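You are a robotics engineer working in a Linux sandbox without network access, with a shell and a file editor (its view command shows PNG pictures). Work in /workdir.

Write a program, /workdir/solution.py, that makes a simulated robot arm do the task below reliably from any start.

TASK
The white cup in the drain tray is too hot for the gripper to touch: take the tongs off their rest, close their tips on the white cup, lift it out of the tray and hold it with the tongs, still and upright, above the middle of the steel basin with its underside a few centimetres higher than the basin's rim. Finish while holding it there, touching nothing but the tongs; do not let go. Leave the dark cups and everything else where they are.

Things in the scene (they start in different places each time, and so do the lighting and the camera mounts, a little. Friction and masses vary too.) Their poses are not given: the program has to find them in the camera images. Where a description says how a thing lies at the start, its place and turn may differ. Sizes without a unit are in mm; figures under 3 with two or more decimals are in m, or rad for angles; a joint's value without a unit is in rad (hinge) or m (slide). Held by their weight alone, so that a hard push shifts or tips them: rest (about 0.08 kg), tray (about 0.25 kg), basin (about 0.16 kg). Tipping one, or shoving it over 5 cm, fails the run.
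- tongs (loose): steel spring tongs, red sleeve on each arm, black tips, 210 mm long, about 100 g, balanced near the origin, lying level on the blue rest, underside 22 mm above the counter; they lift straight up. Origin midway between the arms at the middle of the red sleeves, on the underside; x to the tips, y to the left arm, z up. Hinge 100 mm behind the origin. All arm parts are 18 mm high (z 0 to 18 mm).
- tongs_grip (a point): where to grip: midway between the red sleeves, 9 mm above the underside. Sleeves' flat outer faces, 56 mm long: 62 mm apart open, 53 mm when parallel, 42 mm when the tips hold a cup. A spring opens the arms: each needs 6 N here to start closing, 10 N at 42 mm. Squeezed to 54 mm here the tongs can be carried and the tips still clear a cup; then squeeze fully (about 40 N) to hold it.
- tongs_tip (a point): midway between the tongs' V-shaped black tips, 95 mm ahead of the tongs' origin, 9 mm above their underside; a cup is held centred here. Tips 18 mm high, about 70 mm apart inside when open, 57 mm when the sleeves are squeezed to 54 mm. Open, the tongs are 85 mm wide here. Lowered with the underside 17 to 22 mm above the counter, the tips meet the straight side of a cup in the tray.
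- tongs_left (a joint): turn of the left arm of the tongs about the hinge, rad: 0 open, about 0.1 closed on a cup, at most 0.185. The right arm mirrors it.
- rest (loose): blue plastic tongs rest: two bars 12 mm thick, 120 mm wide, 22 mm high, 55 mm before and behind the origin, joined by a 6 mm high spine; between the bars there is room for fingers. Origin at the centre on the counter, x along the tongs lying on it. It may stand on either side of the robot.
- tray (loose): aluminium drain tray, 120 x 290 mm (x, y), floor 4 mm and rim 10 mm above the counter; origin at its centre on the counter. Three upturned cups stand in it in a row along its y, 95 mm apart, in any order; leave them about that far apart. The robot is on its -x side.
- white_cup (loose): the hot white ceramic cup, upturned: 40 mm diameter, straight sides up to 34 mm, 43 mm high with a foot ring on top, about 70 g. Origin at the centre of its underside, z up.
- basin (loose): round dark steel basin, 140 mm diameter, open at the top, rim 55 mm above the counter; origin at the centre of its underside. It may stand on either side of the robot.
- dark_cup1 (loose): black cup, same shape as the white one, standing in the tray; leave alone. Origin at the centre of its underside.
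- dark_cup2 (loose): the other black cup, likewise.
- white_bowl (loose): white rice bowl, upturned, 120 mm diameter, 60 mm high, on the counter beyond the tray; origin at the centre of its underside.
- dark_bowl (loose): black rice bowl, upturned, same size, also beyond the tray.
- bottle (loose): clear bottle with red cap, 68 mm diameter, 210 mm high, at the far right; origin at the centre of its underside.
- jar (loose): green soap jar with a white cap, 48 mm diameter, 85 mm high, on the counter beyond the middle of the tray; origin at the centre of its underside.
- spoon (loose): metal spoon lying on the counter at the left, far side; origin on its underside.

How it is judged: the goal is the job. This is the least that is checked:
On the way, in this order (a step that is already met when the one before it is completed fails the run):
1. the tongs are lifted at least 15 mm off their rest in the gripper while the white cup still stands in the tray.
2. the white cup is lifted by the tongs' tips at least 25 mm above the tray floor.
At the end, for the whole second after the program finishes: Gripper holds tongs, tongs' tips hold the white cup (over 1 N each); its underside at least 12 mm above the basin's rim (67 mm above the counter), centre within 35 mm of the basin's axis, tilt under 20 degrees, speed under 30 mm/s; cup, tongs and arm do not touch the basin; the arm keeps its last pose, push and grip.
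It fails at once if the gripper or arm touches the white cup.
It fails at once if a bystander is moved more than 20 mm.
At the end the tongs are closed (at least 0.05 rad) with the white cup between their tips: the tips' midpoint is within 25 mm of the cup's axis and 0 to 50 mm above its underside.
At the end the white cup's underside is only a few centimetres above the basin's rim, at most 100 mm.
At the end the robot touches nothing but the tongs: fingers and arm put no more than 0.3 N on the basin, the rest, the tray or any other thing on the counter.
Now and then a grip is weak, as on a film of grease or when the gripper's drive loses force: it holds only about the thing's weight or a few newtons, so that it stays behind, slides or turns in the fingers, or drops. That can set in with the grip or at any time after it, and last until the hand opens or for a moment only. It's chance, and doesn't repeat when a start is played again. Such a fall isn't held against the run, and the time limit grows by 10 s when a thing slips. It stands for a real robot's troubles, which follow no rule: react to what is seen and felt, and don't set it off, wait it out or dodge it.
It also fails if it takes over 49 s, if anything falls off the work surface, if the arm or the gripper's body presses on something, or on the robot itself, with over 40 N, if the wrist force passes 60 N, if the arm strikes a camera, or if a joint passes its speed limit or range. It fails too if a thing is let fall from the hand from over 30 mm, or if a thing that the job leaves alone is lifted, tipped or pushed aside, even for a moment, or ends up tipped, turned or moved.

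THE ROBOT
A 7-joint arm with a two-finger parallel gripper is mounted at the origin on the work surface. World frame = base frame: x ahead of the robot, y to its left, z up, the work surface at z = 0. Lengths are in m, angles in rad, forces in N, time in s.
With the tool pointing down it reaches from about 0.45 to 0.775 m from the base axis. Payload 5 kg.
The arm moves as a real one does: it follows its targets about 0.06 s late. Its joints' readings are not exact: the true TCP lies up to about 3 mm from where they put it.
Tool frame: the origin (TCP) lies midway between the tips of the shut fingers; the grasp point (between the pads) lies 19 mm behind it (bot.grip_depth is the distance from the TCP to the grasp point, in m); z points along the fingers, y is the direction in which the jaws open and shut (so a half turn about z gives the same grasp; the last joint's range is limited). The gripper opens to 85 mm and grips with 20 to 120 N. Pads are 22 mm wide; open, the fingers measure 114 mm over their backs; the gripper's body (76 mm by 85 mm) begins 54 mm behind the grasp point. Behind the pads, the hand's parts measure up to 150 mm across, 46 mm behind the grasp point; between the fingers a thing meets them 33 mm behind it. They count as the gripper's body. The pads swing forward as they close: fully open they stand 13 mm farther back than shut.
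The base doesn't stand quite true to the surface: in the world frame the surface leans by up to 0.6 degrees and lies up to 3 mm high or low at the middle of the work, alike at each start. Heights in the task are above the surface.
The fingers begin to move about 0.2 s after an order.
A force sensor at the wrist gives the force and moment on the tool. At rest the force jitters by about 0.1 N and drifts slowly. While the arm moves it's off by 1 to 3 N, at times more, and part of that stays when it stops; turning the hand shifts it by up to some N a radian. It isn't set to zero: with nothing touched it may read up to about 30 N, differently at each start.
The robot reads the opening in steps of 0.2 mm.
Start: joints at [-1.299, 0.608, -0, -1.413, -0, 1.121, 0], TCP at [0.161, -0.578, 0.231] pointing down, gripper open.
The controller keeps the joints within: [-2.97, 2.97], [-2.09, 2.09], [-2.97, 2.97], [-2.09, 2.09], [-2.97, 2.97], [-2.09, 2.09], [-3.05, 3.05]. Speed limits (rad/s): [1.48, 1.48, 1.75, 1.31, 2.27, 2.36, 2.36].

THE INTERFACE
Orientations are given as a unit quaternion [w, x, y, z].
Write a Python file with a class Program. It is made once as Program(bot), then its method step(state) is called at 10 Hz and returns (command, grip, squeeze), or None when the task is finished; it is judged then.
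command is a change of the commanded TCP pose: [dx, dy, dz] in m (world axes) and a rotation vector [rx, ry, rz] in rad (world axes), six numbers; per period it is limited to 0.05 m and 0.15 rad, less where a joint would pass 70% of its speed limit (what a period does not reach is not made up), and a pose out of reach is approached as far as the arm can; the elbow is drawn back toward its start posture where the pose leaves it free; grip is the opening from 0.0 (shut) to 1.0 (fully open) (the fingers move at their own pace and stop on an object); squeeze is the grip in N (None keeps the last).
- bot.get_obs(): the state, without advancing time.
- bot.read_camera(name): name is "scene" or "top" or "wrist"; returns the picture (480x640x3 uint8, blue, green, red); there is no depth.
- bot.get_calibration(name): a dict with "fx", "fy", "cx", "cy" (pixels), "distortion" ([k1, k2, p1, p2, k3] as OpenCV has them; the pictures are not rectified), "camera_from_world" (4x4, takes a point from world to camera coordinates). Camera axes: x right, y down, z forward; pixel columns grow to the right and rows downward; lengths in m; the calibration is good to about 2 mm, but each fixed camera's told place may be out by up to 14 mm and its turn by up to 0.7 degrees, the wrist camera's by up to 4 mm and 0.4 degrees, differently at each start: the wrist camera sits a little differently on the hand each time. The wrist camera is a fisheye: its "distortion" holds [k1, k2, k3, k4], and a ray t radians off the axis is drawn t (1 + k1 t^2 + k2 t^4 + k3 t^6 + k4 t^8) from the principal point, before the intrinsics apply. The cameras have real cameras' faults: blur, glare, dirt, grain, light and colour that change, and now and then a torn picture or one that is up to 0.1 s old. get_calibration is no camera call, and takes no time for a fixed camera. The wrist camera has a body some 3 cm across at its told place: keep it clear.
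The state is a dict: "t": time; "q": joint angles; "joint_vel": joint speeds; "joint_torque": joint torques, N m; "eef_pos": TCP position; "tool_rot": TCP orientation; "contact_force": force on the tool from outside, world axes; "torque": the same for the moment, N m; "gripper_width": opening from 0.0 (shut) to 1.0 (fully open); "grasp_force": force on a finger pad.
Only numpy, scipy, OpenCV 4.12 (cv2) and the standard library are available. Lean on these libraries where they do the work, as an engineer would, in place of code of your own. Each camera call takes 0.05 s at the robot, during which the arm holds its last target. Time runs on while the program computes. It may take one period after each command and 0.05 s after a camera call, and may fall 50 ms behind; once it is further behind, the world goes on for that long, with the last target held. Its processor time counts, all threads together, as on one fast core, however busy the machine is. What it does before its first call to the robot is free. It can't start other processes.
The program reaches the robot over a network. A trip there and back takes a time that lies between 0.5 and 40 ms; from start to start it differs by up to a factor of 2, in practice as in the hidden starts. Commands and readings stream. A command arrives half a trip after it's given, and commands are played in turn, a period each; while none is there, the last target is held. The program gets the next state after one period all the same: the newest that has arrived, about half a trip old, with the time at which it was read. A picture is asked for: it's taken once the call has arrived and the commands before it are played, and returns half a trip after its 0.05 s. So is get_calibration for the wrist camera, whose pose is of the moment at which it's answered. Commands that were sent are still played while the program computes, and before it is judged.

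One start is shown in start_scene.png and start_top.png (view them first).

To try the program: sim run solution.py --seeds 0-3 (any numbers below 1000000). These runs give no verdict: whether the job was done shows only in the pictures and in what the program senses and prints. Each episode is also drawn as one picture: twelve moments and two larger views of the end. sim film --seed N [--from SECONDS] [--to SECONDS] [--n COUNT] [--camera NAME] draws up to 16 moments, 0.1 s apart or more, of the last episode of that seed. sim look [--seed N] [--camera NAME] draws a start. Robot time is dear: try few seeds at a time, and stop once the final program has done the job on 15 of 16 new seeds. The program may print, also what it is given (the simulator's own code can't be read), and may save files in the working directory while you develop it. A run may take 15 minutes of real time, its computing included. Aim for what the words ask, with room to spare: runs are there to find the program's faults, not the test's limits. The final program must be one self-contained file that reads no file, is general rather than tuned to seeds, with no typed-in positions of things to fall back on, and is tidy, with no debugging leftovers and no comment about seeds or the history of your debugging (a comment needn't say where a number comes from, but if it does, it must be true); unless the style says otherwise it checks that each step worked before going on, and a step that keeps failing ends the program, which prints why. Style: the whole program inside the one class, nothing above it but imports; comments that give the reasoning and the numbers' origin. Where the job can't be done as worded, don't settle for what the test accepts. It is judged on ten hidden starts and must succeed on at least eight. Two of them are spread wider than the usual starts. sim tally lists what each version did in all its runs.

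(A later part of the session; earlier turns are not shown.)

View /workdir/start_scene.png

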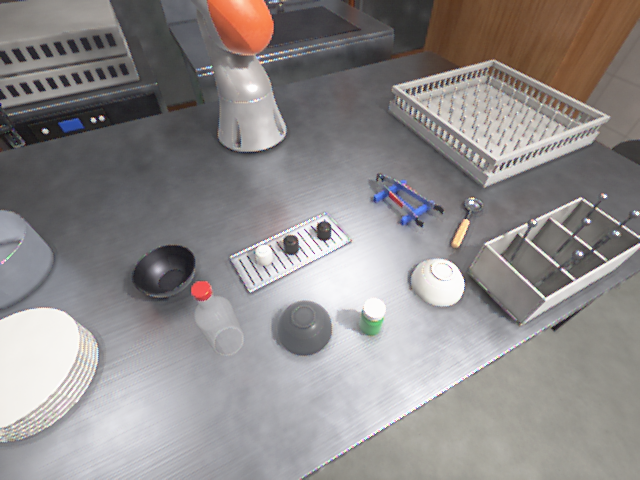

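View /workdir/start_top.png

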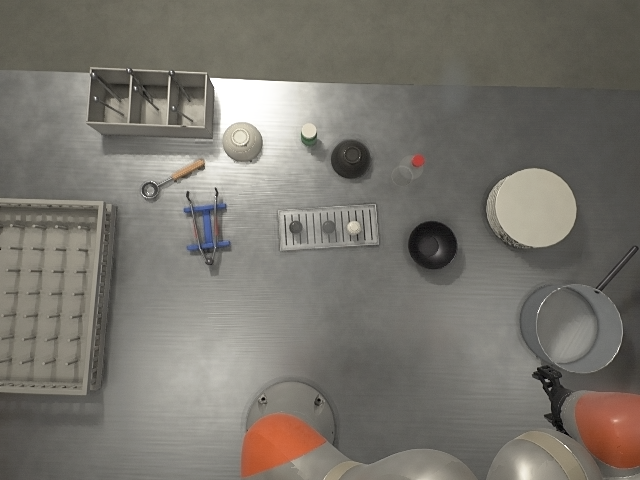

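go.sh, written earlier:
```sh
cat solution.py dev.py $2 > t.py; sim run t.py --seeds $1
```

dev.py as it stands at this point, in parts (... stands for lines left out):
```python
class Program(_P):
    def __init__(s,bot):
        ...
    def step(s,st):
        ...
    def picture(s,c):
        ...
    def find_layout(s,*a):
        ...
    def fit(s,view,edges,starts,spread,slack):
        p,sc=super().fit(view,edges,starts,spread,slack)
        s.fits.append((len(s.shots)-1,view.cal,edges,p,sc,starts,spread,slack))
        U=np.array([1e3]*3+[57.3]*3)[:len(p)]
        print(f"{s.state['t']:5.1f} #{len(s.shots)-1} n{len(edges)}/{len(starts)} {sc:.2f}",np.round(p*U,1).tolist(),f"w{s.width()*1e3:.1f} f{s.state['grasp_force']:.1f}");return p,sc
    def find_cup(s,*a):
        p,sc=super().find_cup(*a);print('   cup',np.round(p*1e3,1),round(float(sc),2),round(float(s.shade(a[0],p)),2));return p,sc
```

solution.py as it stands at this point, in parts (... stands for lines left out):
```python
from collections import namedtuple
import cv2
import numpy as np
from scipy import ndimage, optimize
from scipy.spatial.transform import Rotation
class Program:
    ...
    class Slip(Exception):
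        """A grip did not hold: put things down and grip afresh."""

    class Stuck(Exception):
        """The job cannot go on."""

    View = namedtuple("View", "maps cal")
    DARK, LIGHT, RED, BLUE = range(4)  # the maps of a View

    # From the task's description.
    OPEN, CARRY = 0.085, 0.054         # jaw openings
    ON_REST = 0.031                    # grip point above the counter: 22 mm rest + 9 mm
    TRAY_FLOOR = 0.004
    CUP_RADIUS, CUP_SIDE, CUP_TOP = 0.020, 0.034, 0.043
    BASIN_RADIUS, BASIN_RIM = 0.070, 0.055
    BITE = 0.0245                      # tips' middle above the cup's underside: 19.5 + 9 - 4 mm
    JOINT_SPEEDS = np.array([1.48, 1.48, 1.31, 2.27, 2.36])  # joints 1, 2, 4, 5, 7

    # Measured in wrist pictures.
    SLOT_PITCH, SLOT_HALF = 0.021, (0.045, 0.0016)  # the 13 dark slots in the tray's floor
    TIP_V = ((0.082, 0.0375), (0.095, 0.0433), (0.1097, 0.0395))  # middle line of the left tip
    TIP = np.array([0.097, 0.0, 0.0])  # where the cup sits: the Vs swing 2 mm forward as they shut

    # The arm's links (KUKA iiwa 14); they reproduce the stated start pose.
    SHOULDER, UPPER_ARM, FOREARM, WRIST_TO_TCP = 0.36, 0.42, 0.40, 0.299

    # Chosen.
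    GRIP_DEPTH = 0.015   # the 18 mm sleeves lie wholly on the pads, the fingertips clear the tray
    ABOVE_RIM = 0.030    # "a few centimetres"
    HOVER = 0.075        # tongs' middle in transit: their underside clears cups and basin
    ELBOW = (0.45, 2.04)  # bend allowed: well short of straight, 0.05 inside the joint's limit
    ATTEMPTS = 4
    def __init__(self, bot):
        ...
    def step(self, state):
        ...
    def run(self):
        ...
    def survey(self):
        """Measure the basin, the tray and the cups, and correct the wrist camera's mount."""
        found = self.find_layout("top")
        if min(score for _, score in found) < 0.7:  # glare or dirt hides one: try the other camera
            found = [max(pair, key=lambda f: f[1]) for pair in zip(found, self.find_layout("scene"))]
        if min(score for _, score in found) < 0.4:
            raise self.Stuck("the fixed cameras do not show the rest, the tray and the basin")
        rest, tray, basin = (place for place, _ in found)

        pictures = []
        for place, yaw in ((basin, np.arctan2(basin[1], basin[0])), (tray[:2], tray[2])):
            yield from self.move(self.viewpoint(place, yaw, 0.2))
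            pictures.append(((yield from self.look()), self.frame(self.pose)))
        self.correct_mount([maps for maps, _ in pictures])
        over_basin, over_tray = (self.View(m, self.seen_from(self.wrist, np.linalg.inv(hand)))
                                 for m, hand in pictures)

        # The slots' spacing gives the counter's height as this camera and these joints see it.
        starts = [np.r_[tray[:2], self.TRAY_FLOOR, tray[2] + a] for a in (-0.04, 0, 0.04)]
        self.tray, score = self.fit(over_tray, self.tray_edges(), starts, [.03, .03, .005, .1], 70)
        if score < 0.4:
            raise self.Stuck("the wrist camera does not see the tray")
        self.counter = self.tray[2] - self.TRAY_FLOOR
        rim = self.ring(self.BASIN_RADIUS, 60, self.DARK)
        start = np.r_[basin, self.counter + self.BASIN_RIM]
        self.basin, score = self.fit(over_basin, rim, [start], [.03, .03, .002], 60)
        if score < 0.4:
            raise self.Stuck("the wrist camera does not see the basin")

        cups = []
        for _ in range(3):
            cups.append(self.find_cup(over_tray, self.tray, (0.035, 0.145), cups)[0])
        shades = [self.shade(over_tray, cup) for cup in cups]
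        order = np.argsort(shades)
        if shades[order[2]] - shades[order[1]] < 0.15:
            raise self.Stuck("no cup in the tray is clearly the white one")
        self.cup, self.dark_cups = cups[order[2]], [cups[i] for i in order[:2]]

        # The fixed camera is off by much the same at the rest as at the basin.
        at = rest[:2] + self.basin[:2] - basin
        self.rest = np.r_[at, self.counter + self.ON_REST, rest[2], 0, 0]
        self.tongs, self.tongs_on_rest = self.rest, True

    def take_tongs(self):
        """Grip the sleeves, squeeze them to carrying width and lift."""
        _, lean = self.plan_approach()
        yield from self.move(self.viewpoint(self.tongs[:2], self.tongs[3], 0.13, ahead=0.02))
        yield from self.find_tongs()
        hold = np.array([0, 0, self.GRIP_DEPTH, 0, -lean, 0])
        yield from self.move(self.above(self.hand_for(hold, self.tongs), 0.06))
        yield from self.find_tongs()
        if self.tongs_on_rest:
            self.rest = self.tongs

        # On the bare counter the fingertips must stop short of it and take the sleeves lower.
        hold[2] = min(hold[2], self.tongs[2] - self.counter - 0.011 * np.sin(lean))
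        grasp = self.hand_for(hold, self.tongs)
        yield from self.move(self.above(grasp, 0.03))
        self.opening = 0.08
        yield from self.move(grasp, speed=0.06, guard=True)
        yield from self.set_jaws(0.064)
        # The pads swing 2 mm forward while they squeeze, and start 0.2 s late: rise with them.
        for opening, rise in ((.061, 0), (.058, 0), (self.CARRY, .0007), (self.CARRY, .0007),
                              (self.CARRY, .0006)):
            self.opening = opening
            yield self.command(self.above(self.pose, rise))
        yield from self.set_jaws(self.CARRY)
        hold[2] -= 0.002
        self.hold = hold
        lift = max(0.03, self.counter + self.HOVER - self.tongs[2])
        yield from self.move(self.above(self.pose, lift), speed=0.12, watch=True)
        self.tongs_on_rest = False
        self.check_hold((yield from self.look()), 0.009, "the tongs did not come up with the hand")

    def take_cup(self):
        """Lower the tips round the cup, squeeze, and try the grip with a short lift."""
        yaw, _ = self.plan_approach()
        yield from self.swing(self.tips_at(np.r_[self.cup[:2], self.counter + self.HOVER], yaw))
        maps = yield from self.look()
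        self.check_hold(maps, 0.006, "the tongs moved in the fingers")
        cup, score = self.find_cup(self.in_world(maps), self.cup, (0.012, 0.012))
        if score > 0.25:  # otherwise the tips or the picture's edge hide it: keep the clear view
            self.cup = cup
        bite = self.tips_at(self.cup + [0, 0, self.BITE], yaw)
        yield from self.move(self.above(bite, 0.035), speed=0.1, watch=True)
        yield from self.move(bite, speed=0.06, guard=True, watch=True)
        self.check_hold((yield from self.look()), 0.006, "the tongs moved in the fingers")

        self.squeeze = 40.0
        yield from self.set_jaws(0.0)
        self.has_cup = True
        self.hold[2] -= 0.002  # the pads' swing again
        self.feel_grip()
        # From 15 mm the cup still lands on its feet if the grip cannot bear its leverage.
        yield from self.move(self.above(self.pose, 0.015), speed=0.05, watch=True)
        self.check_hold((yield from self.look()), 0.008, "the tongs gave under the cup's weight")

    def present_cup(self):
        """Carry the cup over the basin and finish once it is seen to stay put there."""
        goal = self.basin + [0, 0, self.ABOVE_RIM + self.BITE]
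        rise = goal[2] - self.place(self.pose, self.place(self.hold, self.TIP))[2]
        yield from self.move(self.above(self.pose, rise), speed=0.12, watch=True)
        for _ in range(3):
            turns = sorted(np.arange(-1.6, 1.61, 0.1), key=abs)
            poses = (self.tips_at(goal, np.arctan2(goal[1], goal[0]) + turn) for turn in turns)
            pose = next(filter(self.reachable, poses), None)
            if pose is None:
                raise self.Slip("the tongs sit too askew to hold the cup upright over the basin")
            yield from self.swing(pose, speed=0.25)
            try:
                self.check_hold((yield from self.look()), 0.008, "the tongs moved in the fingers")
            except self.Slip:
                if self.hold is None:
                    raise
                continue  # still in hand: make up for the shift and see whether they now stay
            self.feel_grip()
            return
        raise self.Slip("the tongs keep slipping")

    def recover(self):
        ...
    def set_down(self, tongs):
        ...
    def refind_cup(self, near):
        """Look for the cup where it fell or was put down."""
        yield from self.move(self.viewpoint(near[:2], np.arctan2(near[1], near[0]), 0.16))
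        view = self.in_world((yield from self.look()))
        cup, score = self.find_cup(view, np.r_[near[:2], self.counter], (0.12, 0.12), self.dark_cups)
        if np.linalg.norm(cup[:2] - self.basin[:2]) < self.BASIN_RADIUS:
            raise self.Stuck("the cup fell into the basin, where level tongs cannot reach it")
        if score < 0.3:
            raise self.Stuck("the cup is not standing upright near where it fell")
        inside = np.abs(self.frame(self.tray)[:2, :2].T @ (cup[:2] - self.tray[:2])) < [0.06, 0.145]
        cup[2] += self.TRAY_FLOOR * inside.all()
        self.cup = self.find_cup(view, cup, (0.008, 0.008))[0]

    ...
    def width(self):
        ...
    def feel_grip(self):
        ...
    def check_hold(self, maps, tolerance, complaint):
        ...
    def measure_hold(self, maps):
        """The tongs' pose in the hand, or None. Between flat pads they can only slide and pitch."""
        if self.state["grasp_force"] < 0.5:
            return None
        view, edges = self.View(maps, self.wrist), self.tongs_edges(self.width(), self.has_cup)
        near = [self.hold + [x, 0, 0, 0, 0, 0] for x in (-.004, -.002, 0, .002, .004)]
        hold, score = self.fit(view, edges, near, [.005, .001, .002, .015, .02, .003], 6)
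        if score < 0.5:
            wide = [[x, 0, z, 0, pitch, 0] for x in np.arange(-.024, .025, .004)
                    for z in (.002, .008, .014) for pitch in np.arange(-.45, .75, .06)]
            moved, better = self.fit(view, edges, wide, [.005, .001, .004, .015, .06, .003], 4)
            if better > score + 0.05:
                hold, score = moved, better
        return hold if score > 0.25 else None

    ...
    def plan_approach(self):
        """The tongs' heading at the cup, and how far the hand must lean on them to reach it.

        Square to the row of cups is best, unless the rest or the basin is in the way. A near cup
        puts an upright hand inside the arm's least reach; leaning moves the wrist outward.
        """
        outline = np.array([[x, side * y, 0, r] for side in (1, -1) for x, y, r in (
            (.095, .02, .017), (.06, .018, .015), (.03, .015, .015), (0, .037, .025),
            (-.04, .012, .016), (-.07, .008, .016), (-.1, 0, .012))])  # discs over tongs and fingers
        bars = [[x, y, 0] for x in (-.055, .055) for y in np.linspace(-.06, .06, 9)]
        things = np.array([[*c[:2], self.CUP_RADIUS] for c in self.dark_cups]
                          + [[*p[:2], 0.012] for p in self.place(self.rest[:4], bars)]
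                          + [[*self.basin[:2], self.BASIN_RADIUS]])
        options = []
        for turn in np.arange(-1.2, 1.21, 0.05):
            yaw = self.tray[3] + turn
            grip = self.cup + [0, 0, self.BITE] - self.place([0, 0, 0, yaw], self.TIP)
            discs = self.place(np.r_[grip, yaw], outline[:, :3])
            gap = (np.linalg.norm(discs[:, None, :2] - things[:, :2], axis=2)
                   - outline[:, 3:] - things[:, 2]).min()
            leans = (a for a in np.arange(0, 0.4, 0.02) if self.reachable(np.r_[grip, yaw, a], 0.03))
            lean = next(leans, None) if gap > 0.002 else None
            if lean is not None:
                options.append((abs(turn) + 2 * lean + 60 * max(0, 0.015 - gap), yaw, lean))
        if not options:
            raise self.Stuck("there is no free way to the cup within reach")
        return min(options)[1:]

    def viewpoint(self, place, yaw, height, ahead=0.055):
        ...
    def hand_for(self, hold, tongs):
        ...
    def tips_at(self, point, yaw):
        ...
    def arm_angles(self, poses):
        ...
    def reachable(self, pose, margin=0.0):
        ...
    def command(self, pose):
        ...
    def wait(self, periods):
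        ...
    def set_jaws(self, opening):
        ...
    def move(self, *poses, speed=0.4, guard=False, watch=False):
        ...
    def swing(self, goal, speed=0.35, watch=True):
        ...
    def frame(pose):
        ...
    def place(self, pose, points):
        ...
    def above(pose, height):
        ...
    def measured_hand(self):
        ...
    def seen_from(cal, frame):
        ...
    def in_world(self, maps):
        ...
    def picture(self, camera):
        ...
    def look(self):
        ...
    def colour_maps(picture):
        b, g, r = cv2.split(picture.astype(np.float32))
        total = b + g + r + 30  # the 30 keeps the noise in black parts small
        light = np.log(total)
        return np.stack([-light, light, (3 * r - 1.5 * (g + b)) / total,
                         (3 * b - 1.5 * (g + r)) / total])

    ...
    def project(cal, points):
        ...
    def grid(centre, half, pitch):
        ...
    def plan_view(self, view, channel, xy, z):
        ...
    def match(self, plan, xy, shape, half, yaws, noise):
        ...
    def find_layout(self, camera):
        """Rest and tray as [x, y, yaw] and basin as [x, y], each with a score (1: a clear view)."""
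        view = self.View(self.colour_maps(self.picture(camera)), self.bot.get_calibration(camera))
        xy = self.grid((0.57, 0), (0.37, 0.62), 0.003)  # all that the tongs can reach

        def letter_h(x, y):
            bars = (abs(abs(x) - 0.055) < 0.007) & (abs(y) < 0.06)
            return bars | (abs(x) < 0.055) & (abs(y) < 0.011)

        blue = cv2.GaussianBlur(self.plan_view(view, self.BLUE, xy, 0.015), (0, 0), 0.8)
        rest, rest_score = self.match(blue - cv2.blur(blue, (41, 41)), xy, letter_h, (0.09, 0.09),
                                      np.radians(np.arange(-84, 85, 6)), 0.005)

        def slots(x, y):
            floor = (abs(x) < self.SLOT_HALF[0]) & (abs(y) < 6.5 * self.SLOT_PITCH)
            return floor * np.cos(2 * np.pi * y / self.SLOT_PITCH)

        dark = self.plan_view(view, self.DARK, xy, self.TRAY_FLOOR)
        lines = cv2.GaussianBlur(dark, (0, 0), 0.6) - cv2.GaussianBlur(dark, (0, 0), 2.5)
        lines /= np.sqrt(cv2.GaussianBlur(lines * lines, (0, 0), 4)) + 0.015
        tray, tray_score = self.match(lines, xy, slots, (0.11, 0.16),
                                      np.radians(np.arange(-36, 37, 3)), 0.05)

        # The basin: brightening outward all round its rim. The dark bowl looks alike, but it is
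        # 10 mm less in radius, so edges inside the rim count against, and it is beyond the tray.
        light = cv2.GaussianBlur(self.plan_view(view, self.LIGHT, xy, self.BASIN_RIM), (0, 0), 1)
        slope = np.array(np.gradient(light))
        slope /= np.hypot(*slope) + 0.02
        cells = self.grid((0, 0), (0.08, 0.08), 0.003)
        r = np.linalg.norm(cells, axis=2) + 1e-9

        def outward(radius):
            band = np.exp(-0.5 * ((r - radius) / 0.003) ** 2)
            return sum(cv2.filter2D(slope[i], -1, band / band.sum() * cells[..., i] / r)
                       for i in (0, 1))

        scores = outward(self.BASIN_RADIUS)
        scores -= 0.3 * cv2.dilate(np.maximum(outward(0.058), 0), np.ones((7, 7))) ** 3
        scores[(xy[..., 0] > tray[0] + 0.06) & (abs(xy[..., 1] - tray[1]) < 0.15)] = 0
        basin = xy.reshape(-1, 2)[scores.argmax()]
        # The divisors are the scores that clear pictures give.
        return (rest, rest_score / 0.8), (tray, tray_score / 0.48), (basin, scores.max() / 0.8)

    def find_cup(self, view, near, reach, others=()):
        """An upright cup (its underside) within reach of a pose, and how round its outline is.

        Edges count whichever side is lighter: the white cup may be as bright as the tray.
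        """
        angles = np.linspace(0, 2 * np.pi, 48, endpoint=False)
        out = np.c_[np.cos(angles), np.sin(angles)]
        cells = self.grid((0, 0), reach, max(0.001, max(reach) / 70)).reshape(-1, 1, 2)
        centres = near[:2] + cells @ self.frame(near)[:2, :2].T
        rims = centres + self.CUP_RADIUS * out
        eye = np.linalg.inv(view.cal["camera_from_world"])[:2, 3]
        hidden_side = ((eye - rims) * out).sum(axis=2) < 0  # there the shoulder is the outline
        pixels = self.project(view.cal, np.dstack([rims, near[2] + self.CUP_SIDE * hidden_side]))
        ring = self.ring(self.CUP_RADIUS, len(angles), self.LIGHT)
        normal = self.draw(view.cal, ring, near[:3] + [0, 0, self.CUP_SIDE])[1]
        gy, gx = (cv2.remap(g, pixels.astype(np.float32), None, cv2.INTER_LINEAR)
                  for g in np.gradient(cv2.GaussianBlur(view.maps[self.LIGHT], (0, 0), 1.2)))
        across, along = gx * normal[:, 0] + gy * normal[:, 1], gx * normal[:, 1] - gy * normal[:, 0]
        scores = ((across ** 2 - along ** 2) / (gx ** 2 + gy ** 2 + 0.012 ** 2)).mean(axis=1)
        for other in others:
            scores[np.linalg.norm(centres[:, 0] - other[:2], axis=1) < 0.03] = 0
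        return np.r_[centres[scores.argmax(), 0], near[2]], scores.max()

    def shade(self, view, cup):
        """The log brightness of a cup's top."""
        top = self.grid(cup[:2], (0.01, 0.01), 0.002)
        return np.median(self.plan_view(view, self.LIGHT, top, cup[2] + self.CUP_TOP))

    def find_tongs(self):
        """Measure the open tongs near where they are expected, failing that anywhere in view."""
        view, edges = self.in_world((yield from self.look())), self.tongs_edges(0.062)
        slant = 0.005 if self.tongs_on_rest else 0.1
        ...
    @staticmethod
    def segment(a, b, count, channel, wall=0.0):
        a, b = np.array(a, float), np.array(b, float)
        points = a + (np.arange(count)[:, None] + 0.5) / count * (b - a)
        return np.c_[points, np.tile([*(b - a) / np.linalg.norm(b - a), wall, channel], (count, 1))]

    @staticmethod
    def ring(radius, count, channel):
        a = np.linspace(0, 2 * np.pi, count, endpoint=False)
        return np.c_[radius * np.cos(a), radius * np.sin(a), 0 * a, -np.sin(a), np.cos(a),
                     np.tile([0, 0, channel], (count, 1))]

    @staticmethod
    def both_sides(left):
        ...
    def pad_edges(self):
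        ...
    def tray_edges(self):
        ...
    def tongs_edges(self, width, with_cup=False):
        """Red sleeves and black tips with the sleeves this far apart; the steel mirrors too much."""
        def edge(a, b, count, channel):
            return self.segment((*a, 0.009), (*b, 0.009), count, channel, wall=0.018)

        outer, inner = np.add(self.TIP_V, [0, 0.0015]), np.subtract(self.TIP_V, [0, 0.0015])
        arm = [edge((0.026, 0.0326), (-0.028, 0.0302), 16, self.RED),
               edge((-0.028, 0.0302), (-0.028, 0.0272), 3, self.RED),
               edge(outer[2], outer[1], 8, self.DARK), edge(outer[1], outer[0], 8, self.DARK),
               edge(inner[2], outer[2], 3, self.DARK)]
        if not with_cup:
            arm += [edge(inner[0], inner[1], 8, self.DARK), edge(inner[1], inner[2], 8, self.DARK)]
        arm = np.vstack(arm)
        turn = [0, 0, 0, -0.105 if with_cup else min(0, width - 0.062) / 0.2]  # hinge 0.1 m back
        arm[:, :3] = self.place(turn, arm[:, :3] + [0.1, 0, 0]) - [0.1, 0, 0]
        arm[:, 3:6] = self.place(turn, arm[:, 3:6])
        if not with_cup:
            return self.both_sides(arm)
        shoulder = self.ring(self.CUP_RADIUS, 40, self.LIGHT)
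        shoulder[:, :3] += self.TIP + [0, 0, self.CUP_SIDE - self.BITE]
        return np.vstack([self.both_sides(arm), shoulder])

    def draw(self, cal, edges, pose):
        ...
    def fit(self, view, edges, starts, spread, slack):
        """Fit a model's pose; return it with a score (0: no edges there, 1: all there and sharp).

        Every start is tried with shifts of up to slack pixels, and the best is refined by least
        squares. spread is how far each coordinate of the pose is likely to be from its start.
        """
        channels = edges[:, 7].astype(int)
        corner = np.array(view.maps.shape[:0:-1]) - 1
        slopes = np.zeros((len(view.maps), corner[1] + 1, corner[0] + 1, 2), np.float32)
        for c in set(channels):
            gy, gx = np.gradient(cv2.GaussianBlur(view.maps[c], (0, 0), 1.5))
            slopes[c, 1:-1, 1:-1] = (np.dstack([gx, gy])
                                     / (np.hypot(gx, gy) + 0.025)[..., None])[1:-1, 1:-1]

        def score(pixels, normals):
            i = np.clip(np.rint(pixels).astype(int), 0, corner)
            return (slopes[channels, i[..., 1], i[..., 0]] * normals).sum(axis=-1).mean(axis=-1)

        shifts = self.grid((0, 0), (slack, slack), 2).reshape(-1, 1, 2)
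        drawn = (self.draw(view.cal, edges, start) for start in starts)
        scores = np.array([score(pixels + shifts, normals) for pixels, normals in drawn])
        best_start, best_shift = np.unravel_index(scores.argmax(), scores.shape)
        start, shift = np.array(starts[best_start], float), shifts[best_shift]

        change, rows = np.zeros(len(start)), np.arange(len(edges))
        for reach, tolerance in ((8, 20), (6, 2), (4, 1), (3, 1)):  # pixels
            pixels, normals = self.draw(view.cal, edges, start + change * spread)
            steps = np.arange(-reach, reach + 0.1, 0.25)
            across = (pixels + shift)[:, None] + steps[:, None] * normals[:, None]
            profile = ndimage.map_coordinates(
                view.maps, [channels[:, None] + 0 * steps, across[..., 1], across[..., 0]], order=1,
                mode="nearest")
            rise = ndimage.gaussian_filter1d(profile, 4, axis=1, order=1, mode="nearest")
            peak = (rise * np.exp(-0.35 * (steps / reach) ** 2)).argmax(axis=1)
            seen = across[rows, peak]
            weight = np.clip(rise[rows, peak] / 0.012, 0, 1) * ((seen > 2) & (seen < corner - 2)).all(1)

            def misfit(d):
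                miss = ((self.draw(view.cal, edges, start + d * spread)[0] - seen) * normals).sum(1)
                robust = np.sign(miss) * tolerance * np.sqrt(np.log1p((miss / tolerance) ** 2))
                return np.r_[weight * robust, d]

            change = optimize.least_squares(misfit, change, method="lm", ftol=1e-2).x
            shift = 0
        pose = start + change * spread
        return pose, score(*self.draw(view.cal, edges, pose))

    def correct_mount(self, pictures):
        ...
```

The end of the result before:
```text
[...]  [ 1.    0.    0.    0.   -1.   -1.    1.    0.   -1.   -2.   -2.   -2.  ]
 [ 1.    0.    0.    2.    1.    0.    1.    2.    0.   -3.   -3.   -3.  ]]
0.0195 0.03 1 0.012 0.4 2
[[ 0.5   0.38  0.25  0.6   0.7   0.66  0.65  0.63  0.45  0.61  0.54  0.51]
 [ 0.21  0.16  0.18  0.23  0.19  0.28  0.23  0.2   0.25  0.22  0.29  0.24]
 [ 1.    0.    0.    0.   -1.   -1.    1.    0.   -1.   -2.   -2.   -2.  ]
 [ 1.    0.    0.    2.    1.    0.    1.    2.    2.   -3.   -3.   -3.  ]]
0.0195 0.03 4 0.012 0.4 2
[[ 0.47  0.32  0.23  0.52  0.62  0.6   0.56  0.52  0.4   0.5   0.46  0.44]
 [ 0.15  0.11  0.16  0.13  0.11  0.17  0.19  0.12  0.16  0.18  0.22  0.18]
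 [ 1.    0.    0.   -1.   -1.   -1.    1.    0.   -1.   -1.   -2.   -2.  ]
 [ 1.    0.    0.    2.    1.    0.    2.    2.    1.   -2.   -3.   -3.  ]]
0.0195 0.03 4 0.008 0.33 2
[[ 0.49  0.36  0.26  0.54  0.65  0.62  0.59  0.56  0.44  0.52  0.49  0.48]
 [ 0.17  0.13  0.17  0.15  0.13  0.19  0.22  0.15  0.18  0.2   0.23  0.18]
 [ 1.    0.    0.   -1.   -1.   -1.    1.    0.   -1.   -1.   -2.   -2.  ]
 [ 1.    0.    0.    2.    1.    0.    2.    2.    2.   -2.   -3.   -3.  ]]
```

```bash
cd /workdir; python3 - <<'E'
s=open('solution.py').read()
def rep(a,b,n=1):
    global s
    assert s.count(a)==n,(a,s.count(a))
    s=s.replace(a,b)
rep("    DARK, LIGHT, RED, BLUE = range(4)  # the maps of a View","    DARK, LIGHT, RED, BLUE, EITHER = range(5)  # a View's maps; on EITHER any side may be lighter")
rep("CUP_RADIUS, CUP_SIDE, CUP_TOP = 0.020, 0.034, 0.043","CUP_RADIUS, CUP_TOP = 0.020, 0.043")
rep("    TIP_V = (","    CUP_RINGS = ((0.0194, 0.032, 0.032), (0.0096, 0.043, 0))  # body, foot: radius, height, wall\n    TIP_V = (")
rep("(3 * b - 1.5 * (g + r)) / total])","(3 * b - 1.5 * (g + r)) / total, light])")
rep('''[.03, .03, .002], 60)
        if score < 0.4:
            raise self.Stuck("the wrist camera does not see the basin")
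''','''[.03, .03, .002], 60)
        if score < 0.4:
            raise self.Stuck("the wrist camera does not see the basin")
        self.basin[2] = start[2]  # the rim's outline is too soft to give its height
''')
rep('''        self.cup, self.dark_cups = cups[order[2]], [cups[i] for i in order[:2]]
''','''        self.dark_cups = [cups[i] for i in order[:2]]
        yield from self.measure_cup(cups[order[2]], 0.025)
''')
rep('''        at = rest[:2] + self.basin[:2] - basin
        self.rest = np.r_[at, self.counter''','''        error = self.basin[:2] - basin
        self.bottle = bottle + error
        self.rest = np.r_[rest[:2] + error, self.counter''')
rep("# The fixed camera is off by much the same at the rest as at the basin.","# The fixed camera is off by much the same everywhere as at the basin.")
rep("for _, score in found) < 0.7","for _, score in found[:3]) < 0.7")
rep("for _, score in found) < 0.4","for _, score in found[:3]) < 0.4")
rep("rest, tray, basin = (place","rest, tray, basin, bottle = (place")
rep("""Rest and tray as [x, y, yaw] and basin as [x, y], each with a score (1: a clear view).""","""Rest, tray ([x, y, yaw]), basin and bottle ([x, y]), each with a score (1: clear).""")
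rep('''        # The divisors are the scores that clear pictures give.
        return (rest, rest_score / 0.8), (tray, tray_score / 0.48), (basin, scores.max() / 0.8)
''','''
        # The bottle shows by its red cap. The arm's orange links stay nearer the base than 0.45 m.
        red = cv2.erode(self.plan_view(view, self.RED, xy, 0.205), np.ones((5, 5)))
        red = cv2.GaussianBlur(red, (0, 0), 2) * (xy[..., 0] > 0.45) * (xy[..., 1] < tray[1])
        bottle = xy.reshape(-1, 2)[red.argmax()]

        # The divisors are the scores that clear pictures give.
        return ((rest, rest_score / 0.8), (tray, tray_score / 0.48), (basin, scores.max() / 0.8),
                (bottle, red.max() / 0.5))
''')
rep('''        if score > 0.25:  # otherwise the tips or the picture's edge hide it: keep the clear view
            self.cup = cup
''','''        if score > 0.35:  # otherwise the picture's edge cuts it, and the earlier view is better
            self.cup = cup
''')
rep("self.cup, (0.012, 0.012))","self.cup, (0.008, 0.008))")
rep('''        self.feel_grip()
        # From 15''','''        self.feel_grip()
        if self.width() > 0.0433:
            raise self.Slip("the cup is not seated in the tips' Vs")
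        # From 15''')
rep('''        self.cup = self.find_cup(view, cup, (0.008, 0.008))[0]
''','''        yield from self.measure_cup(cup, 0.012)
''')
rep('''        if score < 0.3:
            raise self.Stuck("the cup is not standing upright near where it fell")''','''        if score < 0.25:
            raise self.Stuck("the cup is not standing upright near where it fell")''')
rep('''    def take_tongs(self):''','''    def measure_cup(self, near, reach):
        """Place the white cup from straight above, where its outline is a whole circle."""
        yield from self.move(self.viewpoint(near[:2], self.tray[3], 0.15, ahead=0.065))
        self.cup, score = self.find_cup(self.in_world((yield from self.look())), near, (reach, reach))
        if score < 0.25:
            raise self.Stuck("a close look shows no upright white cup")

    def take_tongs(self):''')
rep('''            if lean is not None:
                options.append((abs(turn) + 2 * lean + 60 * max(0, 0.015 - gap), yaw, lean))''','''            if lean is not None:
                # The bottle (34 mm in radius) is tall enough to meet the hand's widest part.
                to_bottle = np.linalg.norm(grip[:2] - self.bottle) - 0.034 - 0.075
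                crowding = 60 * max(0, 0.015 - gap) + 20 * max(0, 0.015 - to_bottle)
                options.append((abs(turn) + 2 * lean + crowding, yaw, lean))''')
a=s.index("        angles = np.linspace(0, 2 * np.pi, 48");b=s.index("        for other in others")
s=s[:a]+'''        cells = self.grid((0, 0), reach, max(0.001, max(reach) / 70)).reshape(-1, 1, 2)
        centres = near[:2] + cells @ self.frame(near)[:2, :2].T
        eye = np.linalg.inv(view.cal["camera_from_world"])[:2, 3]
        light = view.maps[self.LIGHT]
        slopes = np.dstack(np.gradient(cv2.GaussianBlur(light, (0, 0), 1.2))[::-1])

        def on_ring(image, ring, height):
            rims = centres + ring[:, :2]
            z = near[2] + height - ring[:, 6] * (((eye - rims) * ring[:, :2]).sum(axis=2) > 0)
            pixels = self.project(view.cal, np.dstack([rims, z])).astype(np.float32)
            return cv2.remap(image, pixels, None, cv2.INTER_LINEAR)

        scores = 0
        for share, (radius, height, wall) in zip((0.6, 0.4), self.CUP_RINGS):
            ring = self.ring(radius, 48, self.EITHER, wall)
            slope = on_ring(slopes, ring, height)
            power = (slope ** 2).sum(axis=2) + 1e-12
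            normals = self.draw(view.cal, ring, near[:3] + [0, 0, height])[1]
            aligned = ((slope * normals).sum(axis=2) ** 2 / power) ** 4  # cos^8: 0.273 on average
            scores += share * ((aligned - 0.273) / 0.727 * power / (power + 0.01 ** 2)).mean(axis=1)
        # No dark slot can show within a cup's outline.
        slots = cv2.morphologyEx(light, cv2.MORPH_BLACKHAT, np.ones((13, 13)))
        within = self.ring(0.016, 48, self.DARK)
        scores -= 2 * on_ring(np.clip((slots - 0.2) / 0.3, 0, 1), within, 0.034).mean(axis=1)
'''+s[b:]
rep("def ring(radius, count, channel):","def ring(radius, count, channel, wall=0.0):")
rep("np.tile([0, 0, channel], (count, 1))","np.tile([0, wall, channel], (count, 1))")
rep('''               edge(outer[2], outer[1], 8, self.DARK), edge(outer[1], outer[0], 8, self.DARK),
               edge(inner[2], outer[2], 3, self.DARK)]''','''               edge(outer[2], outer[1], 8, tip), edge(outer[1], outer[0], 8, tip),
               edge(inner[2], outer[2], 3, tip)]''')
rep("        arm = [edge((0.026","        tip = self.EITHER if with_cup else self.DARK  # the basin may be blacker than the tips\n        arm = [edge((0.026")
a=s.index("        shoulder = self.ring(");b=s.index("    def draw")
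s=s[:a]+'''        rings = [self.ring(radius, 32, channel, wall) + np.r_[self.TIP[:2], z - self.BITE, [0] * 5]
                 for channel, (radius, z, wall) in zip((self.LIGHT, self.EITHER), self.CUP_RINGS)]
        return np.vstack([self.both_sides(arm), *rings])

'''+s[b:]
rep('''            return (slopes[channels, i[..., 1], i[..., 0]] * normals).sum(axis=-1).mean(axis=-1)
''','''            slope = slopes[channels, i[..., 1], i[..., 0]]
            across = (slope * normals).sum(axis=-1)
            if either.any():
                across = np.where(either, 2 * across ** 2 - (slope ** 2).sum(axis=-1), across)
            return across.mean(axis=-1)
''')
rep("        corner = np.array(","        either = channels == self.EITHER\n        corner = np.array(")
rep('''            peak = (rise''','''            rise[either] = np.abs(rise[either])
            peak = (rise''')
open('solution.py','w').write(s)
E
cat > a.py <<'E'
import pickle,glob,numpy as np,cv2,time
from solution import Program
np.set_printoptions(precision=2,suppress=True,linewidth=200)
B=Program.__new__(Program);U=np.array([1e3]*3+[57.3]*3)
for f in sorted(glob.glob('d/s*')):
    log,sh,fits=pickle.load(open(f,'rb'));print(f)
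    M=lambda i:B.colour_maps(cv2.medianBlur(sh[i][1],3))
    v=B.View(M(2),fits[2][1]);cups=[]
    for _ in range(3):
        c,s=B.find_cup(v,fits[2][3],(.035,.145),cups);cups.append(c);print(c*1e3,round(s,2),B.shade(v,c))
    for k,cal,e,p,sc,starts,spread,slack in fits:
        if len(e)==116:
            q,s=B.fit(B.View(M(k),cal),B.tongs_edges(.041,True),starts,spread,slack);print(k,len(starts),q*U,round(s,2))
c=pickle.load(open(sorted(glob.glob('d/p*'))[0],'rb'))
class Bot:
    def read_camera(s,k):return im
    def get_calibration(s,k):return c['top_cal']
B.bot=Bot()
for s in range(48):
    im=cv2.imread(f'looks/top_{s}.png');r=B.find_layout('top');print(s,r[3][0],round(r[3][1],2),end=' | ')
E
python3 a.py
```

```text
d/s1799218603.624.pkl
[677.55 -16.01  -2.17] 0.44 6.1092477
[716.12  74.36  -2.17] 0.17 6.282674
[ 631.61 -120.33   -2.17] 0.17 5.7555394
8 5 [-2.45 -0.27 10.2  -0.28 -1.88 -0.18] 0.37
8 780 [-2.42 -0.31 10.47 -0.25 -2.27  0.05] 0.37
9 5 [-2.58  0.1  10.73 -0.59 -3.29 -0.32] 0.46
9 780 [-2.62  0.09 10.73 -0.59 -3.31 -0.05] 0.46
d/s1799218606.669.pkl
[713.65  47.96  -2.44] 0.45 5.7298813
[738.95   4.66  -2.44] 0.12 5.2034874
[ 727.21 -108.73   -2.44] 0.11 5.5495486
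8 5 [-2.83  0.01 12.46 -0.36 -1.33 -0.33] 0.43
8 780 [-2.96 -0.12 13.16 -0.28 -0.96  0.09] 0.43
9 5 [-2.74  0.14 11.41 -0.61 -2.62 -0.28] 0.43
9 780 [-2.89 -0.04 12.21 -0.49 -2.18  0.07] 0.42
d/s1799218611.830.pkl
[626.07  19.41  -1.67] 0.56 5.7459283
[614.13  93.05  -1.67] 0.27 4.836282
[661.83  19.9   -1.67] 0.13 5.4921923
8 5 [-2.74  0.5  11.07 -0.12 -1.25  0.15] 0.38
8 780 [-3.6   0.52 10.54 -0.13 -2.31  0.02] 0.4
9 5 [-2.87  0.34 10.71  0.03 -1.92  0.03] 0.39
9 780 [-2.84  0.34 10.67  0.03 -2.03  0.03] 0.39
d/s1799218613.431.pkl
[439.41 128.15  -1.7 ] 0.45 6.243866
[443.55  -7.44  -1.7 ] 0.16 6.082718
[ 465.64 -123.51   -1.7 ] 0.12 6.0394244
8 5 [ -7.01  -1.54  11.09  -0.19 -16.26  -0.32] 0.15
8 780 [ -2.87  -0.85  16.88   0.85 -16.34  -0.09] 0.26
9 5 [ -3.61  -1.53  16.23  -1.   -17.21  -0.31] 0.18
9 780 [ -6.1   -1.39  16.52   0.56 -23.53  -0.09] 0.24
10 5 [ -3.24  -1.56  18.3    1.78 -20.99  -0.05] 0.27
10 780 [ -6.11  -1.13  16.55   0.83 -25.31   0.02] 0.28
0 [ 0.76 -0.3 ] 0.79 | 1 [ 0.73 -0.38] 0.7 | 2 [ 0.72 -0.32] 0.85 | 3 [ 0.71 -0.34] 0.82 | 4 [ 0.67 -0.33] 0.65 | 5 [ 0.73 -0.26] 0.58 | 6 [ 0.74 -0.33] 0.83 | 7 [ 0.73 -0.42] 0.95 | 8 [ 0.7  -0.31] 0.76 | 9 [ 0.73 -0.36] 0.7 | 10 [ 0.73 -0.29] 0.73 | 11 [ 0.78 -0.39] 0.52 | 12 [ 0.7  -0.36] 0.55 | 13 [ 0.73 -0.32] 0.71 | 14 [ 0.72 -0.36] 0.27 | 15 [ 0.67 -0.35] 0.25 | 16 [ 0.69 -0.31] 0.76 | 17 [ 0.7  -0.37] 0.86 | 18 [ 0.72 -0.33] 0.62 | 19 [ 0.7 -0.3] 0.62 | 20 [ 0.69 -0.34] 0.56 | 21 [ 0.71 -0.35] 0.76 | 22 [ 0.73 -0.36] 0.83 | 23 [ 0.54 -0.53] 0.24 | 24 [ 0.7  -0.32] 0.93 | 25 [ 0.68 -0.25] 0.49 | 26 [ 0.7  -0.37] 0.54 | 27 [ 0.72 -0.33] 0.72 | 28 [ 0.69 -0.34] 0.52 | 29 [ 0.72 -0.34] 1.14 | 30 [ 0.78 -0.39] 0.65 | 31 [ 0.73 -0.32] 0.81 | 32 [ 0.73 -0.35] 0.82 | 33 [ 0.73 -0.37] 0.84 | 34 [ 0.72 -0.28] 0.92 | 35 [ 0.67 -0.4 ] 0.68 | 36 [ 0.68 -0.35] 0.63 | 37 [ 0.71 -0.38] 0.87 | 38 [ 0.74 -0.31] 0.33 | 39 [ 0.2  -0.62] -0.0 | 40 [ 0.74 -0.34] 0.82 | 41 [ 0.73 -0.35] 0.49 | 42 [ 0.7 -0.3] 0.4 | 43 [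 0.73 -0.29] 0.84 | 44 [ 0.72 -0.41] 0.69 | 45 [ 0.69 -0.36] 0.66 | 46 [ 0.67 -0.3 ] 0.58 | 47 [ 0.73 -0.29] 0.62 |
```

```bash
cd /workdir; python3 - <<'E'
s=open('solution.py').read()
def rep(a,b,n=1):
    global s
    assert s.count(a)==n,(a,s.count(a))
    s=s.replace(a,b)
rep("def find_cup(self, view, near, reach, others=()):","def find_cup(self, view, near, reach, others=(), white=True):")
rep('''        # No dark slot can show within a cup's outline.
        slots = cv2.morphologyEx(light, cv2.MORPH_BLACKHAT, np.ones((13, 13)))
        within = self.ring(0.016, 48, self.DARK)
        scores -= 2 * on_ring(np.clip((slots - 0.2) / 0.3, 0, 1), within, 0.034).mean(axis=1)
''','''        if white:  # no dark slot can show within its outline
            slots = cv2.morphologyEx(light, cv2.MORPH_BLACKHAT, np.ones((13, 13)))
            within = self.ring(0.016, 48, self.DARK)
            scores -= 2 * on_ring(np.clip((slots - 0.2) / 0.3, 0, 1), within, 0.034).mean(axis=1)
''')
rep("(0.035, 0.145), cups)[0]","(0.035, 0.145), cups, white=False)[0]")
rep("TIP = np.array([0.097, 0.0, 0.0])  # where the cup sits: the Vs swing 2 mm forward as they shut","TIP = np.array([0.096, 0.0, 0.0])  # where the cup sits between the shut tips")
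rep("        if score < 0.5:\n            wide","        if score < (0.33 if self.has_cup else 0.45):  # below what a clear view gives\n            wide")
open('solution.py','w').write(s)
s=open('dev.py').read()
s=s.replace("def find_cup(s,*a):","def find_cup(s,*a,**k):").replace("find_cup(*a)","find_cup(*a,**k)")
open('dev.py','w').write(s)
E
bash go.sh 0; bash go.sh 4-10
```

```text
seed 0: ran (22.18 s, 0.72 s of it while the program computed)
  peaks (forces smoothed over 0.04 s; joint_speed as a share of its limit): {'wrist_N': 12.43, 'joint_speed': 0.6}
  printed:
    layout [([0.378, -0.366, -0.314], 1.03), ([0.465, 0.033, 0.157], 1.02), ([0.543, 0.291], 0.93), ([0.759, -0.303], 0.79)]
      5.1 #2 n72/1 0.84 [-2.2, -2.9, 3.2] w85.0 f0.0
      5.1 #2 n72/1 0.82 [-2.1, -2.8, 3.0] w85.0 f0.0
      5.1 #2 n130/3 0.78 [467.3, 15.1, -1.7, 8.8] w85.0 f0.0
      5.1 #2 n60/1 0.91 [535.9, 294.8, 36.6] w85.0 f0.0
       cup [476.3 -56.9  -1.7] 0.66 5.08
       cup [464.2  35.5  -1.7] 0.53 5.0
       cup [439.4 128.1  -1.7] 0.44 6.24
       cup [440.4 129.1  -1.7] 0.35 6.14
      8.3 #4 n108/13 0.73 [380.1, -363.5, 26.0, -13.1, 0.0, -0.3] w85.0 f0.0
      9.6 #5 n108/13 0.77 [379.2, -363.9, 26.8, -13.2, 0.3, -0.7] w85.0 f0.0
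     12.7 #6 n108/5 0.65 [-0.9, 0.3, 11.6, -0.1, -15.5, -0.2] w54.2 f7.0
     15.2 #7 n108/5 0.66 [-1.2, 0.2, 12.0, 0.0, -15.2, -0.4] w54.2 f7.0
       cup [439.4 127.1  -1.7] 0.6 6.03
     16.8 #8 n108/5 0.59 [-1.3, 0.2, 12.3, 0.1, -15.1, -0.4] w54.2 f7.0
     18.4 #9 n140/5 0.38 [-1.2, -0.1, 11.7, 0.1, -15.8, -0.3] w41.2 f42.8
     20.9 #10 n140/5 0.44 [-1.6, 0.2, 11.0, -0.2, -16.3, -0.0] w41.2 f42.8
    Holding the white cup above the basin.
    d/s1799218957.155.pkl
seed 0 drawn, picture: /workdir/pics/film_11_0.png
1 run
seed 4: ran (23.1 s, 1.16 s of it while the program computed)
  peaks (forces smoothed over 0.04 s; joint_speed as a share of its limit): {'wrist_N': 12.94, 'joint_speed': 0.6}
  printed:
    layout [([0.45, -0.243, -0.209], 1.01), ([0.627, -0.03, 0.157], 1.03), ([0.453, 0.402], 1.01), ([0.666, -0.339], 0.65)]
      6.1 #2 n72/1 0.83 [0.8, -1.6, -1.5] w85.0 f0.0
      6.1 #2 n72/1 0.85 [0.8, -1.6, -1.3] w85.0 f0.0
      6.1 #2 n130/3 0.88 [637.1, -31.7, -2.5, 11.3] w85.0 f0.0
      6.1 #2 n60/1 0.92 [453.8, 406.5, 33.6] w85.0 f0.0
       cup [641.1 -30.9  -2.5] 0.61 4.75
       cup [624.6  63.   -2.5] 0.58 4.53
       cup [ 655.7 -125.1   -2.5] 0.43 6.12
       cup [ 654.7 -124.1   -2.5] 0.44 5.97
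      8.8 #4 n108/13 0.72 [459.3, -243.3, 25.4, -14.6, 0.1, 0.0] w85.0 f0.0
      9.7 #5 n108/13 0.76 [459.2, -243.8, 26.4, -14.7, 0.4, -0.3] w85.0 f0.0
     12.8 #6 n108/5 0.65 [-1.0, 0.1, 12.1, 0.2, -0.4, -0.0] w54.2 f7.1
     14.4 #7 n108/5 0.56 [-1.0, -0.1, 11.9, 0.3, -0.4, 0.0] w54.2 f7.1
       cup [ 653.7 -125.1   -2.5] 0.6 5.74
     16.1 #8 n108/5 0.38 [-1.1, -0.1, 11.7, 0.3, -0.6, 0.0] w54.2 f7.1
     16.1 #8 n108/780 0.38 [-5.8, -0.4, 13.3, 0.6, -4.8, 0.0] w54.2 f7.1
     17.9 #9 n140/5 0.42 [-1.7, 0.2, 11.8, -0.4, -2.5, -0.0] w41.3 f41.8
     21.8 #10 n140/5 0.45 [-1.7, 0.0, 11.4, -0.2, -2.6, -0.2] w41.3 f41.8
    Holding the white cup above the basin.
    d/s1799219069.018.pkl
seed 5: ran (20.3 s, 0.92 s of it while the program computed)
  peaks (forces smoothed over 0.04 s; joint_speed as a share of its limit): {'wrist_N': 10.02, 'joint_speed': 0.55}
  printed:
    layout [([0.492, 0.303, -0.105], 0.97), ([0.648, -0.006, -0.052], 0.95), ([0.525, -0.39], 1.05), ([0.717, -0.267], 0.59)]
      3.7 #2 n72/1 0.80 [3.1, -2.4, 0.1] w85.0 f0.0
      3.7 #2 n72/1 0.80 [3.1, -2.5, -0.1] w85.0 f0.0
      3.7 #2 n130/3 0.82 [651.0, -25.3, -2.1, -2.3] w85.0 f0.0
      3.7 #2 n60/1 0.92 [531.8, -389.2, 36.8] w85.0 f0.0
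       cup [653.5  90.7  -2.1] 0.69 4.75
       cup [651.8  -4.6  -2.1] 0.61 4.41
       cup [650.5 -89.5  -2.1] 0.51 5.67
       cup [650.5 -90.5  -2.1] 0.63 5.6
      6.8 #4 n108/13 0.69 [489.6, 308.2, 23.4, -7.8, -0.1, -0.3] w85.0 f0.0
      7.7 #5 n108/13 0.60 [488.9, 307.9, 24.2, -7.7, -0.1, -0.6] w85.0 f0.0
     10.8 #6 n108/5 0.58 [-0.6, -0.0, 12.0, -0.2, -0.2, -0.0] w54.2 f7.1
     13.0 #7 n108/5 0.54 [-0.7, 0.1, 11.6, -0.3, -0.3, -0.1] w54.2 f7.1
       cup [650.5 -91.5  -2.1] 0.49 5.25
     14.6 #8 n108/5 0.50 [-1.0, -0.1, 12.1, -0.3, -0.9, -0.2] w54.2 f7.1
     16.2 #9 n140/5 0.41 [-1.8, -0.1, 11.4, -0.5, -0.9, -0.1] w41.3 f42.6
     19.0 #10 n140/5 0.39 [-1.7, -0.3, 11.4, -0.5, -2.2, -0.1] w41.3 f42.6
    Holding the white cup above the basin.
    d/s1799219060.424.pkl
seed 6: ran (22.92 s, 1.02 s of it while the program computed)
  peaks (forces smoothed over 0.04 s; joint_speed as a share of its limit): {'wrist_N': 11.35, 'joint_speed': 0.59}
  printed:
    layout [([0.468, -0.363, -0.105], 1.03), ([0.639, -0.054, -0.157], 1.14), ([0.591, 0.363], 1.07), ([0.75, -0.336], 0.79)]
      5.7 #2 n72/1 0.85 [0.3, -2.7, 4.3] w85.0 f0.0
      5.7 #2 n72/1 0.85 [0.2, -2.8, 4.5] w85.0 f0.0
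      5.7 #2 n130/3 0.76 [637.6, -68.4, -1.9, -9.9] w85.0 f0.0
      5.7 #2 n60/1 0.88 [594.6, 371.2, 38.5] w85.0 f0.0
       cup [644.7 -27.6  -1.9] 0.58 6.01
       cup [ 625.1 -139.8   -1.9] 0.58 5.05
       cup [653.5  46.6  -1.9] 0.49 4.93
       cup [644.7 -27.6  -1.9] 0.6 5.98
      8.6 #4 n108/13 0.65 [460.3, -362.4, 26.5, -8.4, 0.1, -0.1] w85.0 f0.0
      9.5 #5 n108/13 0.66 [460.3, -362.5, 26.9, -8.4, 0.3, -0.3] w85.0 f0.0
     12.6 #6 n108/5 0.62 [-0.8, -0.0, 11.9, -0.1, -0.6, -0.1] w54.2 f7.1
     14.7 #7 n108/5 0.53 [-0.8, 0.1, 12.0, -0.1, -0.5, -0.1] w54.2 f7.1
       cup [643.7 -27.6  -1.9] 0.69 6.0
     16.4 #8 n108/5 0.40 [0.9, -0.1, 13.5, -0.6, -0.2, -0.2] w54.2 f7.1
     16.4 #8 n108/780 0.40 [-0.9, -0.0, 12.5, -0.8, -1.6, -0.0] w54.2 f7.1
     18.3 #9 n140/5 0.40 [-1.9, -0.0, 11.6, -0.4, -1.5, -0.3] w41.3 f43.3
     21.6 #10 n140/5 0.39 [-1.9, -0.3, 11.7, -0.4, -2.7, -0.3] w41.3 f43.2
    Holding the white cup above the basin.
    d/s1799219061.733.pkl
seed 7: ran (20.89 s, 0.92 s of it while the program computed)
  peaks (forces smoothed over 0.04 s; joint_speed as a share of its limit): {'wrist_N': 8.24, 'joint_speed': 0.59}
  printed:
    layout [([0.534, 0.324, -0.209], 1.02), ([0.609, 0.024, 0.209], 1.0), ([0.531, -0.375], 1.05), ([0.741, -0.396], 0.93)]
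      3.8 #2 n72/1 0.80 [-0.2, -0.5, 2.3] w85.0 f0.0
      3.8 #2 n72/1 0.82 [-0.2, -0.4, 2.3] w85.0 f0.0
      3.8 #2 n130/3 0.79 [612.8, 6.9, -2.0, 11.9] w85.0 f0.0
      3.8 #2 n60/1 0.91 [528.3, -370.3, 37.7] w85.0 f0.0
       cup [612.6  28.1  -2. ] 0.61 5.18
       cup [584.8 119.6  -2. ] 0.6 5.17
       cup [631.3 -61.1  -2. ] 0.45 6.23
       cup [631.3 -60.1  -2. ] 0.51 6.25
      7.0 #4 n108/13 0.70 [533.1, 328.9, 23.2, -11.1, 0.3, -0.2] w85.0 f0.0
      8.0 #5 n108/13 0.74 [533.3, 328.5, 24.3, -11.1, 0.6, -0.3] w85.0 f0.0
     11.1 #6 n108/5 0.64 [-0.7, 0.0, 11.8, -0.1, -0.5, 0.0] w54.2 f7.1
     13.5 #7 n108/5 0.52 [-0.5, 0.0, 11.9, -0.1, -0.4, -0.0] w54.2 f7.1
       cup [630.3 -60.1  -2. ] 0.41 6.3
     15.1 #8 n108/5 0.55 [-0.8, -0.1, 12.3, 0.1, -0.1, 0.0] w54.2 f7.1
     16.8 #9 n140/5 0.38 [-2.1, 0.1, 12.2, -0.6, -0.8, -0.1] w41.3 f42.6
     19.6 #10 n140/5 0.41 [-1.7, 0.1, 10.9, -0.6, -2.1, -0.1] w41.3 f42.6
    Holding the white cup above the basin.
    d/s1799219060.876.pkl
seed 8: ran (21.62 s, 0.65 s of it while the program computed)
  peaks (forces smoothed over 0.04 s; joint_speed as a share of its limit): {'wrist_N': 11.64, 'joint_speed': 0.6}
  printed:
    layout [([0.429, -0.312, 0.209], 1.01), ([0.519, 0.105, -0.105], 1.12), ([0.399, 0.36], 1.08), ([0.702, -0.309], 0.8)]
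      5.0 #2 n72/1 0.80 [-0.3, -0.3, 2.2] w85.0 f0.0
      5.0 #2 n72/1 0.79 [-0.4, -0.2, 2.2] w85.0 f0.0
      5.0 #2 n130/3 0.79 [517.1, 92.7, -1.9, -5.5] w85.0 f0.0
      5.0 #2 n60/1 0.89 [395.4, 367.5, 39.0] w85.0 f0.0
       cup [521.1 113.1  -1.9] 0.57 4.26
       cup [505.9  18.8  -1.9] 0.52 4.51
       cup [524.  208.5  -1.9] 0.48 5.71
       cup [524.  208.5  -1.9] 0.66 5.65
      8.3 #4 n108/13 0.67 [430.1, -306.3, 26.5, 7.0, 0.0, 0.1] w85.0 f0.0
      9.2 #5 n108/13 0.70 [430.0, -306.1, 26.2, 6.9, 0.3, 0.1] w85.0 f0.0
     12.3 #6 n108/5 0.65 [-1.1, 0.4, 12.8, 0.3, -0.2, 0.0] w54.2 f7.2
     14.8 #7 n108/5 0.62 [-1.2, 0.6, 12.6, 0.1, -0.4, -0.0] w54.2 f7.2
       cup [523.  208.5  -1.9] 0.6 5.26
     16.5 #8 n108/5 0.52 [-1.2, 0.6, 13.1, 0.1, -0.1, -0.1] w54.2 f7.2
     18.1 #9 n140/5 0.47 [-1.6, 0.4, 12.6, 0.0, -0.9, -0.0] w41.3 f41.9
     20.3 #10 n140/5 0.50 [-1.8, 0.6, 12.3, -0.1, -2.0, -0.1] w41.3 f41.9
    Holding the white cup above the basin.
    d/s1799219149.951.pkl
seed 9: ran (20.65 s, 0.62 s of it while the program computed)
  peaks (forces smoothed over 0.04 s; joint_speed as a share of its limit): {'wrist_N': 11.08, 'joint_speed': 0.6}
  printed:
    layout [([0.462, 0.42, 0.105], 0.94), ([0.594, -0.072, -0.105], 1.05), ([0.609, -0.312], 1.1), ([0.75, -0.342], 0.73)]
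      3.5 #2 n72/1 0.73 [0.3, -3.1, 2.7] w85.0 f0.0
      3.5 #2 n72/1 0.77 [0.3, -3.1, 2.2] w85.0 f0.0
      3.5 #2 n130/3 0.79 [580.8, -97.6, -0.9, -3.9] w85.0 f0.0
      3.5 #2 n60/1 0.84 [599.8, -317.6, 43.1] w85.0 f0.0
       cup [ 580.1 -170.2   -0.9] 0.69 4.6
       cup [584.3 -77.1  -0.9] 0.5 4.45
       cup [592.2   9.6  -0.9] 0.43 5.82
       cup [592.2   9.6  -0.9] 0.65 5.74
      6.5 #4 n108/13 0.65 [444.7, 416.2, 23.7, 5.1, -0.1, -0.4] w85.0 f0.0
      7.4 #5 n108/13 0.63 [444.1, 415.6, 24.6, 5.3, -0.1, -0.8] w85.0 f0.0
     10.5 #6 n108/5 0.53 [-1.1, 0.1, 11.6, -0.0, -0.3, -0.1] w54.2 f7.1
     13.0 #7 n108/5 0.58 [-1.1, 0.2, 11.4, -0.1, -0.7, -0.2] w54.2 f7.1
       cup [591.2   8.6  -0.9] 0.55 5.45
     14.6 #8 n108/5 0.49 [-1.3, 0.2, 11.4, -0.1, -0.6, -0.3] w54.2 f7.1
     16.2 #9 n140/5 0.40 [-1.5, -0.2, 12.0, -0.5, -3.0, -0.2] w41.3 f42.7
     19.3 #10 n140/5 0.40 [-1.7, -0.2, 10.9, -0.1, -2.4, -0.1] w41.3 f42.7
    Holding the white cup above the basin.
    d/s1799219150.800.pkl
seed 10: ran (21.11 s, 0.57 s of it while the program computed)
  peaks (forces smoothed over 0.04 s; joint_speed as a share of its limit): {'wrist_N': 13.14, 'joint_speed': 0.59}
  printed:
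    layout [([0.447, -0.255, -0.209], 1.05), ([0.678, -0.012, -0.157], 1.03), ([0.483, 0.225], 1.01), ([0.711, -0.27], 0.71)]
      4.8 #2 n72/1 0.82 [-1.9, 1.0, -0.2] w85.0 f0.0
      4.8 #2 n72/1 0.83 [-2.1, 1.0, -0.4] w85.0 f0.0
      4.8 #2 n130/3 0.79 [683.5, -36.8, -2.2, -7.8] w85.0 f0.0
      4.8 #2 n60/1 0.91 [485.7, 222.3, 36.5] w85.0 f0.0
       cup [ 671.3 -110.4   -2.2] 0.63 4.75
       cup [688.3 -16.6  -2.2] 0.6 4.6
       cup [694.2  72.5  -2.2] 0.5 5.84
       cup [696.2  71.5  -2.2] 0.61 6.06
      7.6 #4 n108/13 0.74 [454.6, -258.8, 26.2, -10.9, 0.0, -0.3] w85.0 f0.0
      8.5 #5 n108/13 0.73 [454.2, -259.2, 26.9, -10.9, 0.1, -0.7] w85.0 f0.0
     11.6 #6 n108/5 0.63 [-1.1, 0.2, 11.4, -0.3, -0.8, -0.2] w54.2 f7.1
     13.9 #7 n108/5 0.61 [-1.0, 0.1, 12.4, -0.2, -0.2, -0.3] w54.2 f7.1
       cup [694.2  71.5  -2.2] 0.6 5.69
     15.5 #8 n108/5 0.46 [-1.3, -0.2, 13.8, 0.1, 0.3, -0.3] w54.2 f7.1
     17.1 #9 n140/5 0.40 [-2.2, -0.5, 14.5, -0.3, -0.2, -0.2] w41.3 f42.7
     19.8 #10 n140/5 0.42 [-2.0, 0.2, 11.3, -0.8, -2.0, -0.1] w41.3 f42.7
    Holding the white cup above the basin.
    d/s1799219148.686.pkl
seed 4 drawn, picture: /workdir/pics/film_18_4.png
seed 5 drawn, picture: /workdir/pics/film_18_5.png
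seed 6 drawn, picture: /workdir/pics/film_18_6.png
seed 7 drawn, picture: /workdir/pics/film_18_7.png
seed 8 drawn, picture: /workdir/pics/film_18_8.png
seed 9 drawn, picture: /workdir/pics/film_18_9.png
seed 10 drawn, picture: /workdir/pics/film_18_10.png
7 run
```

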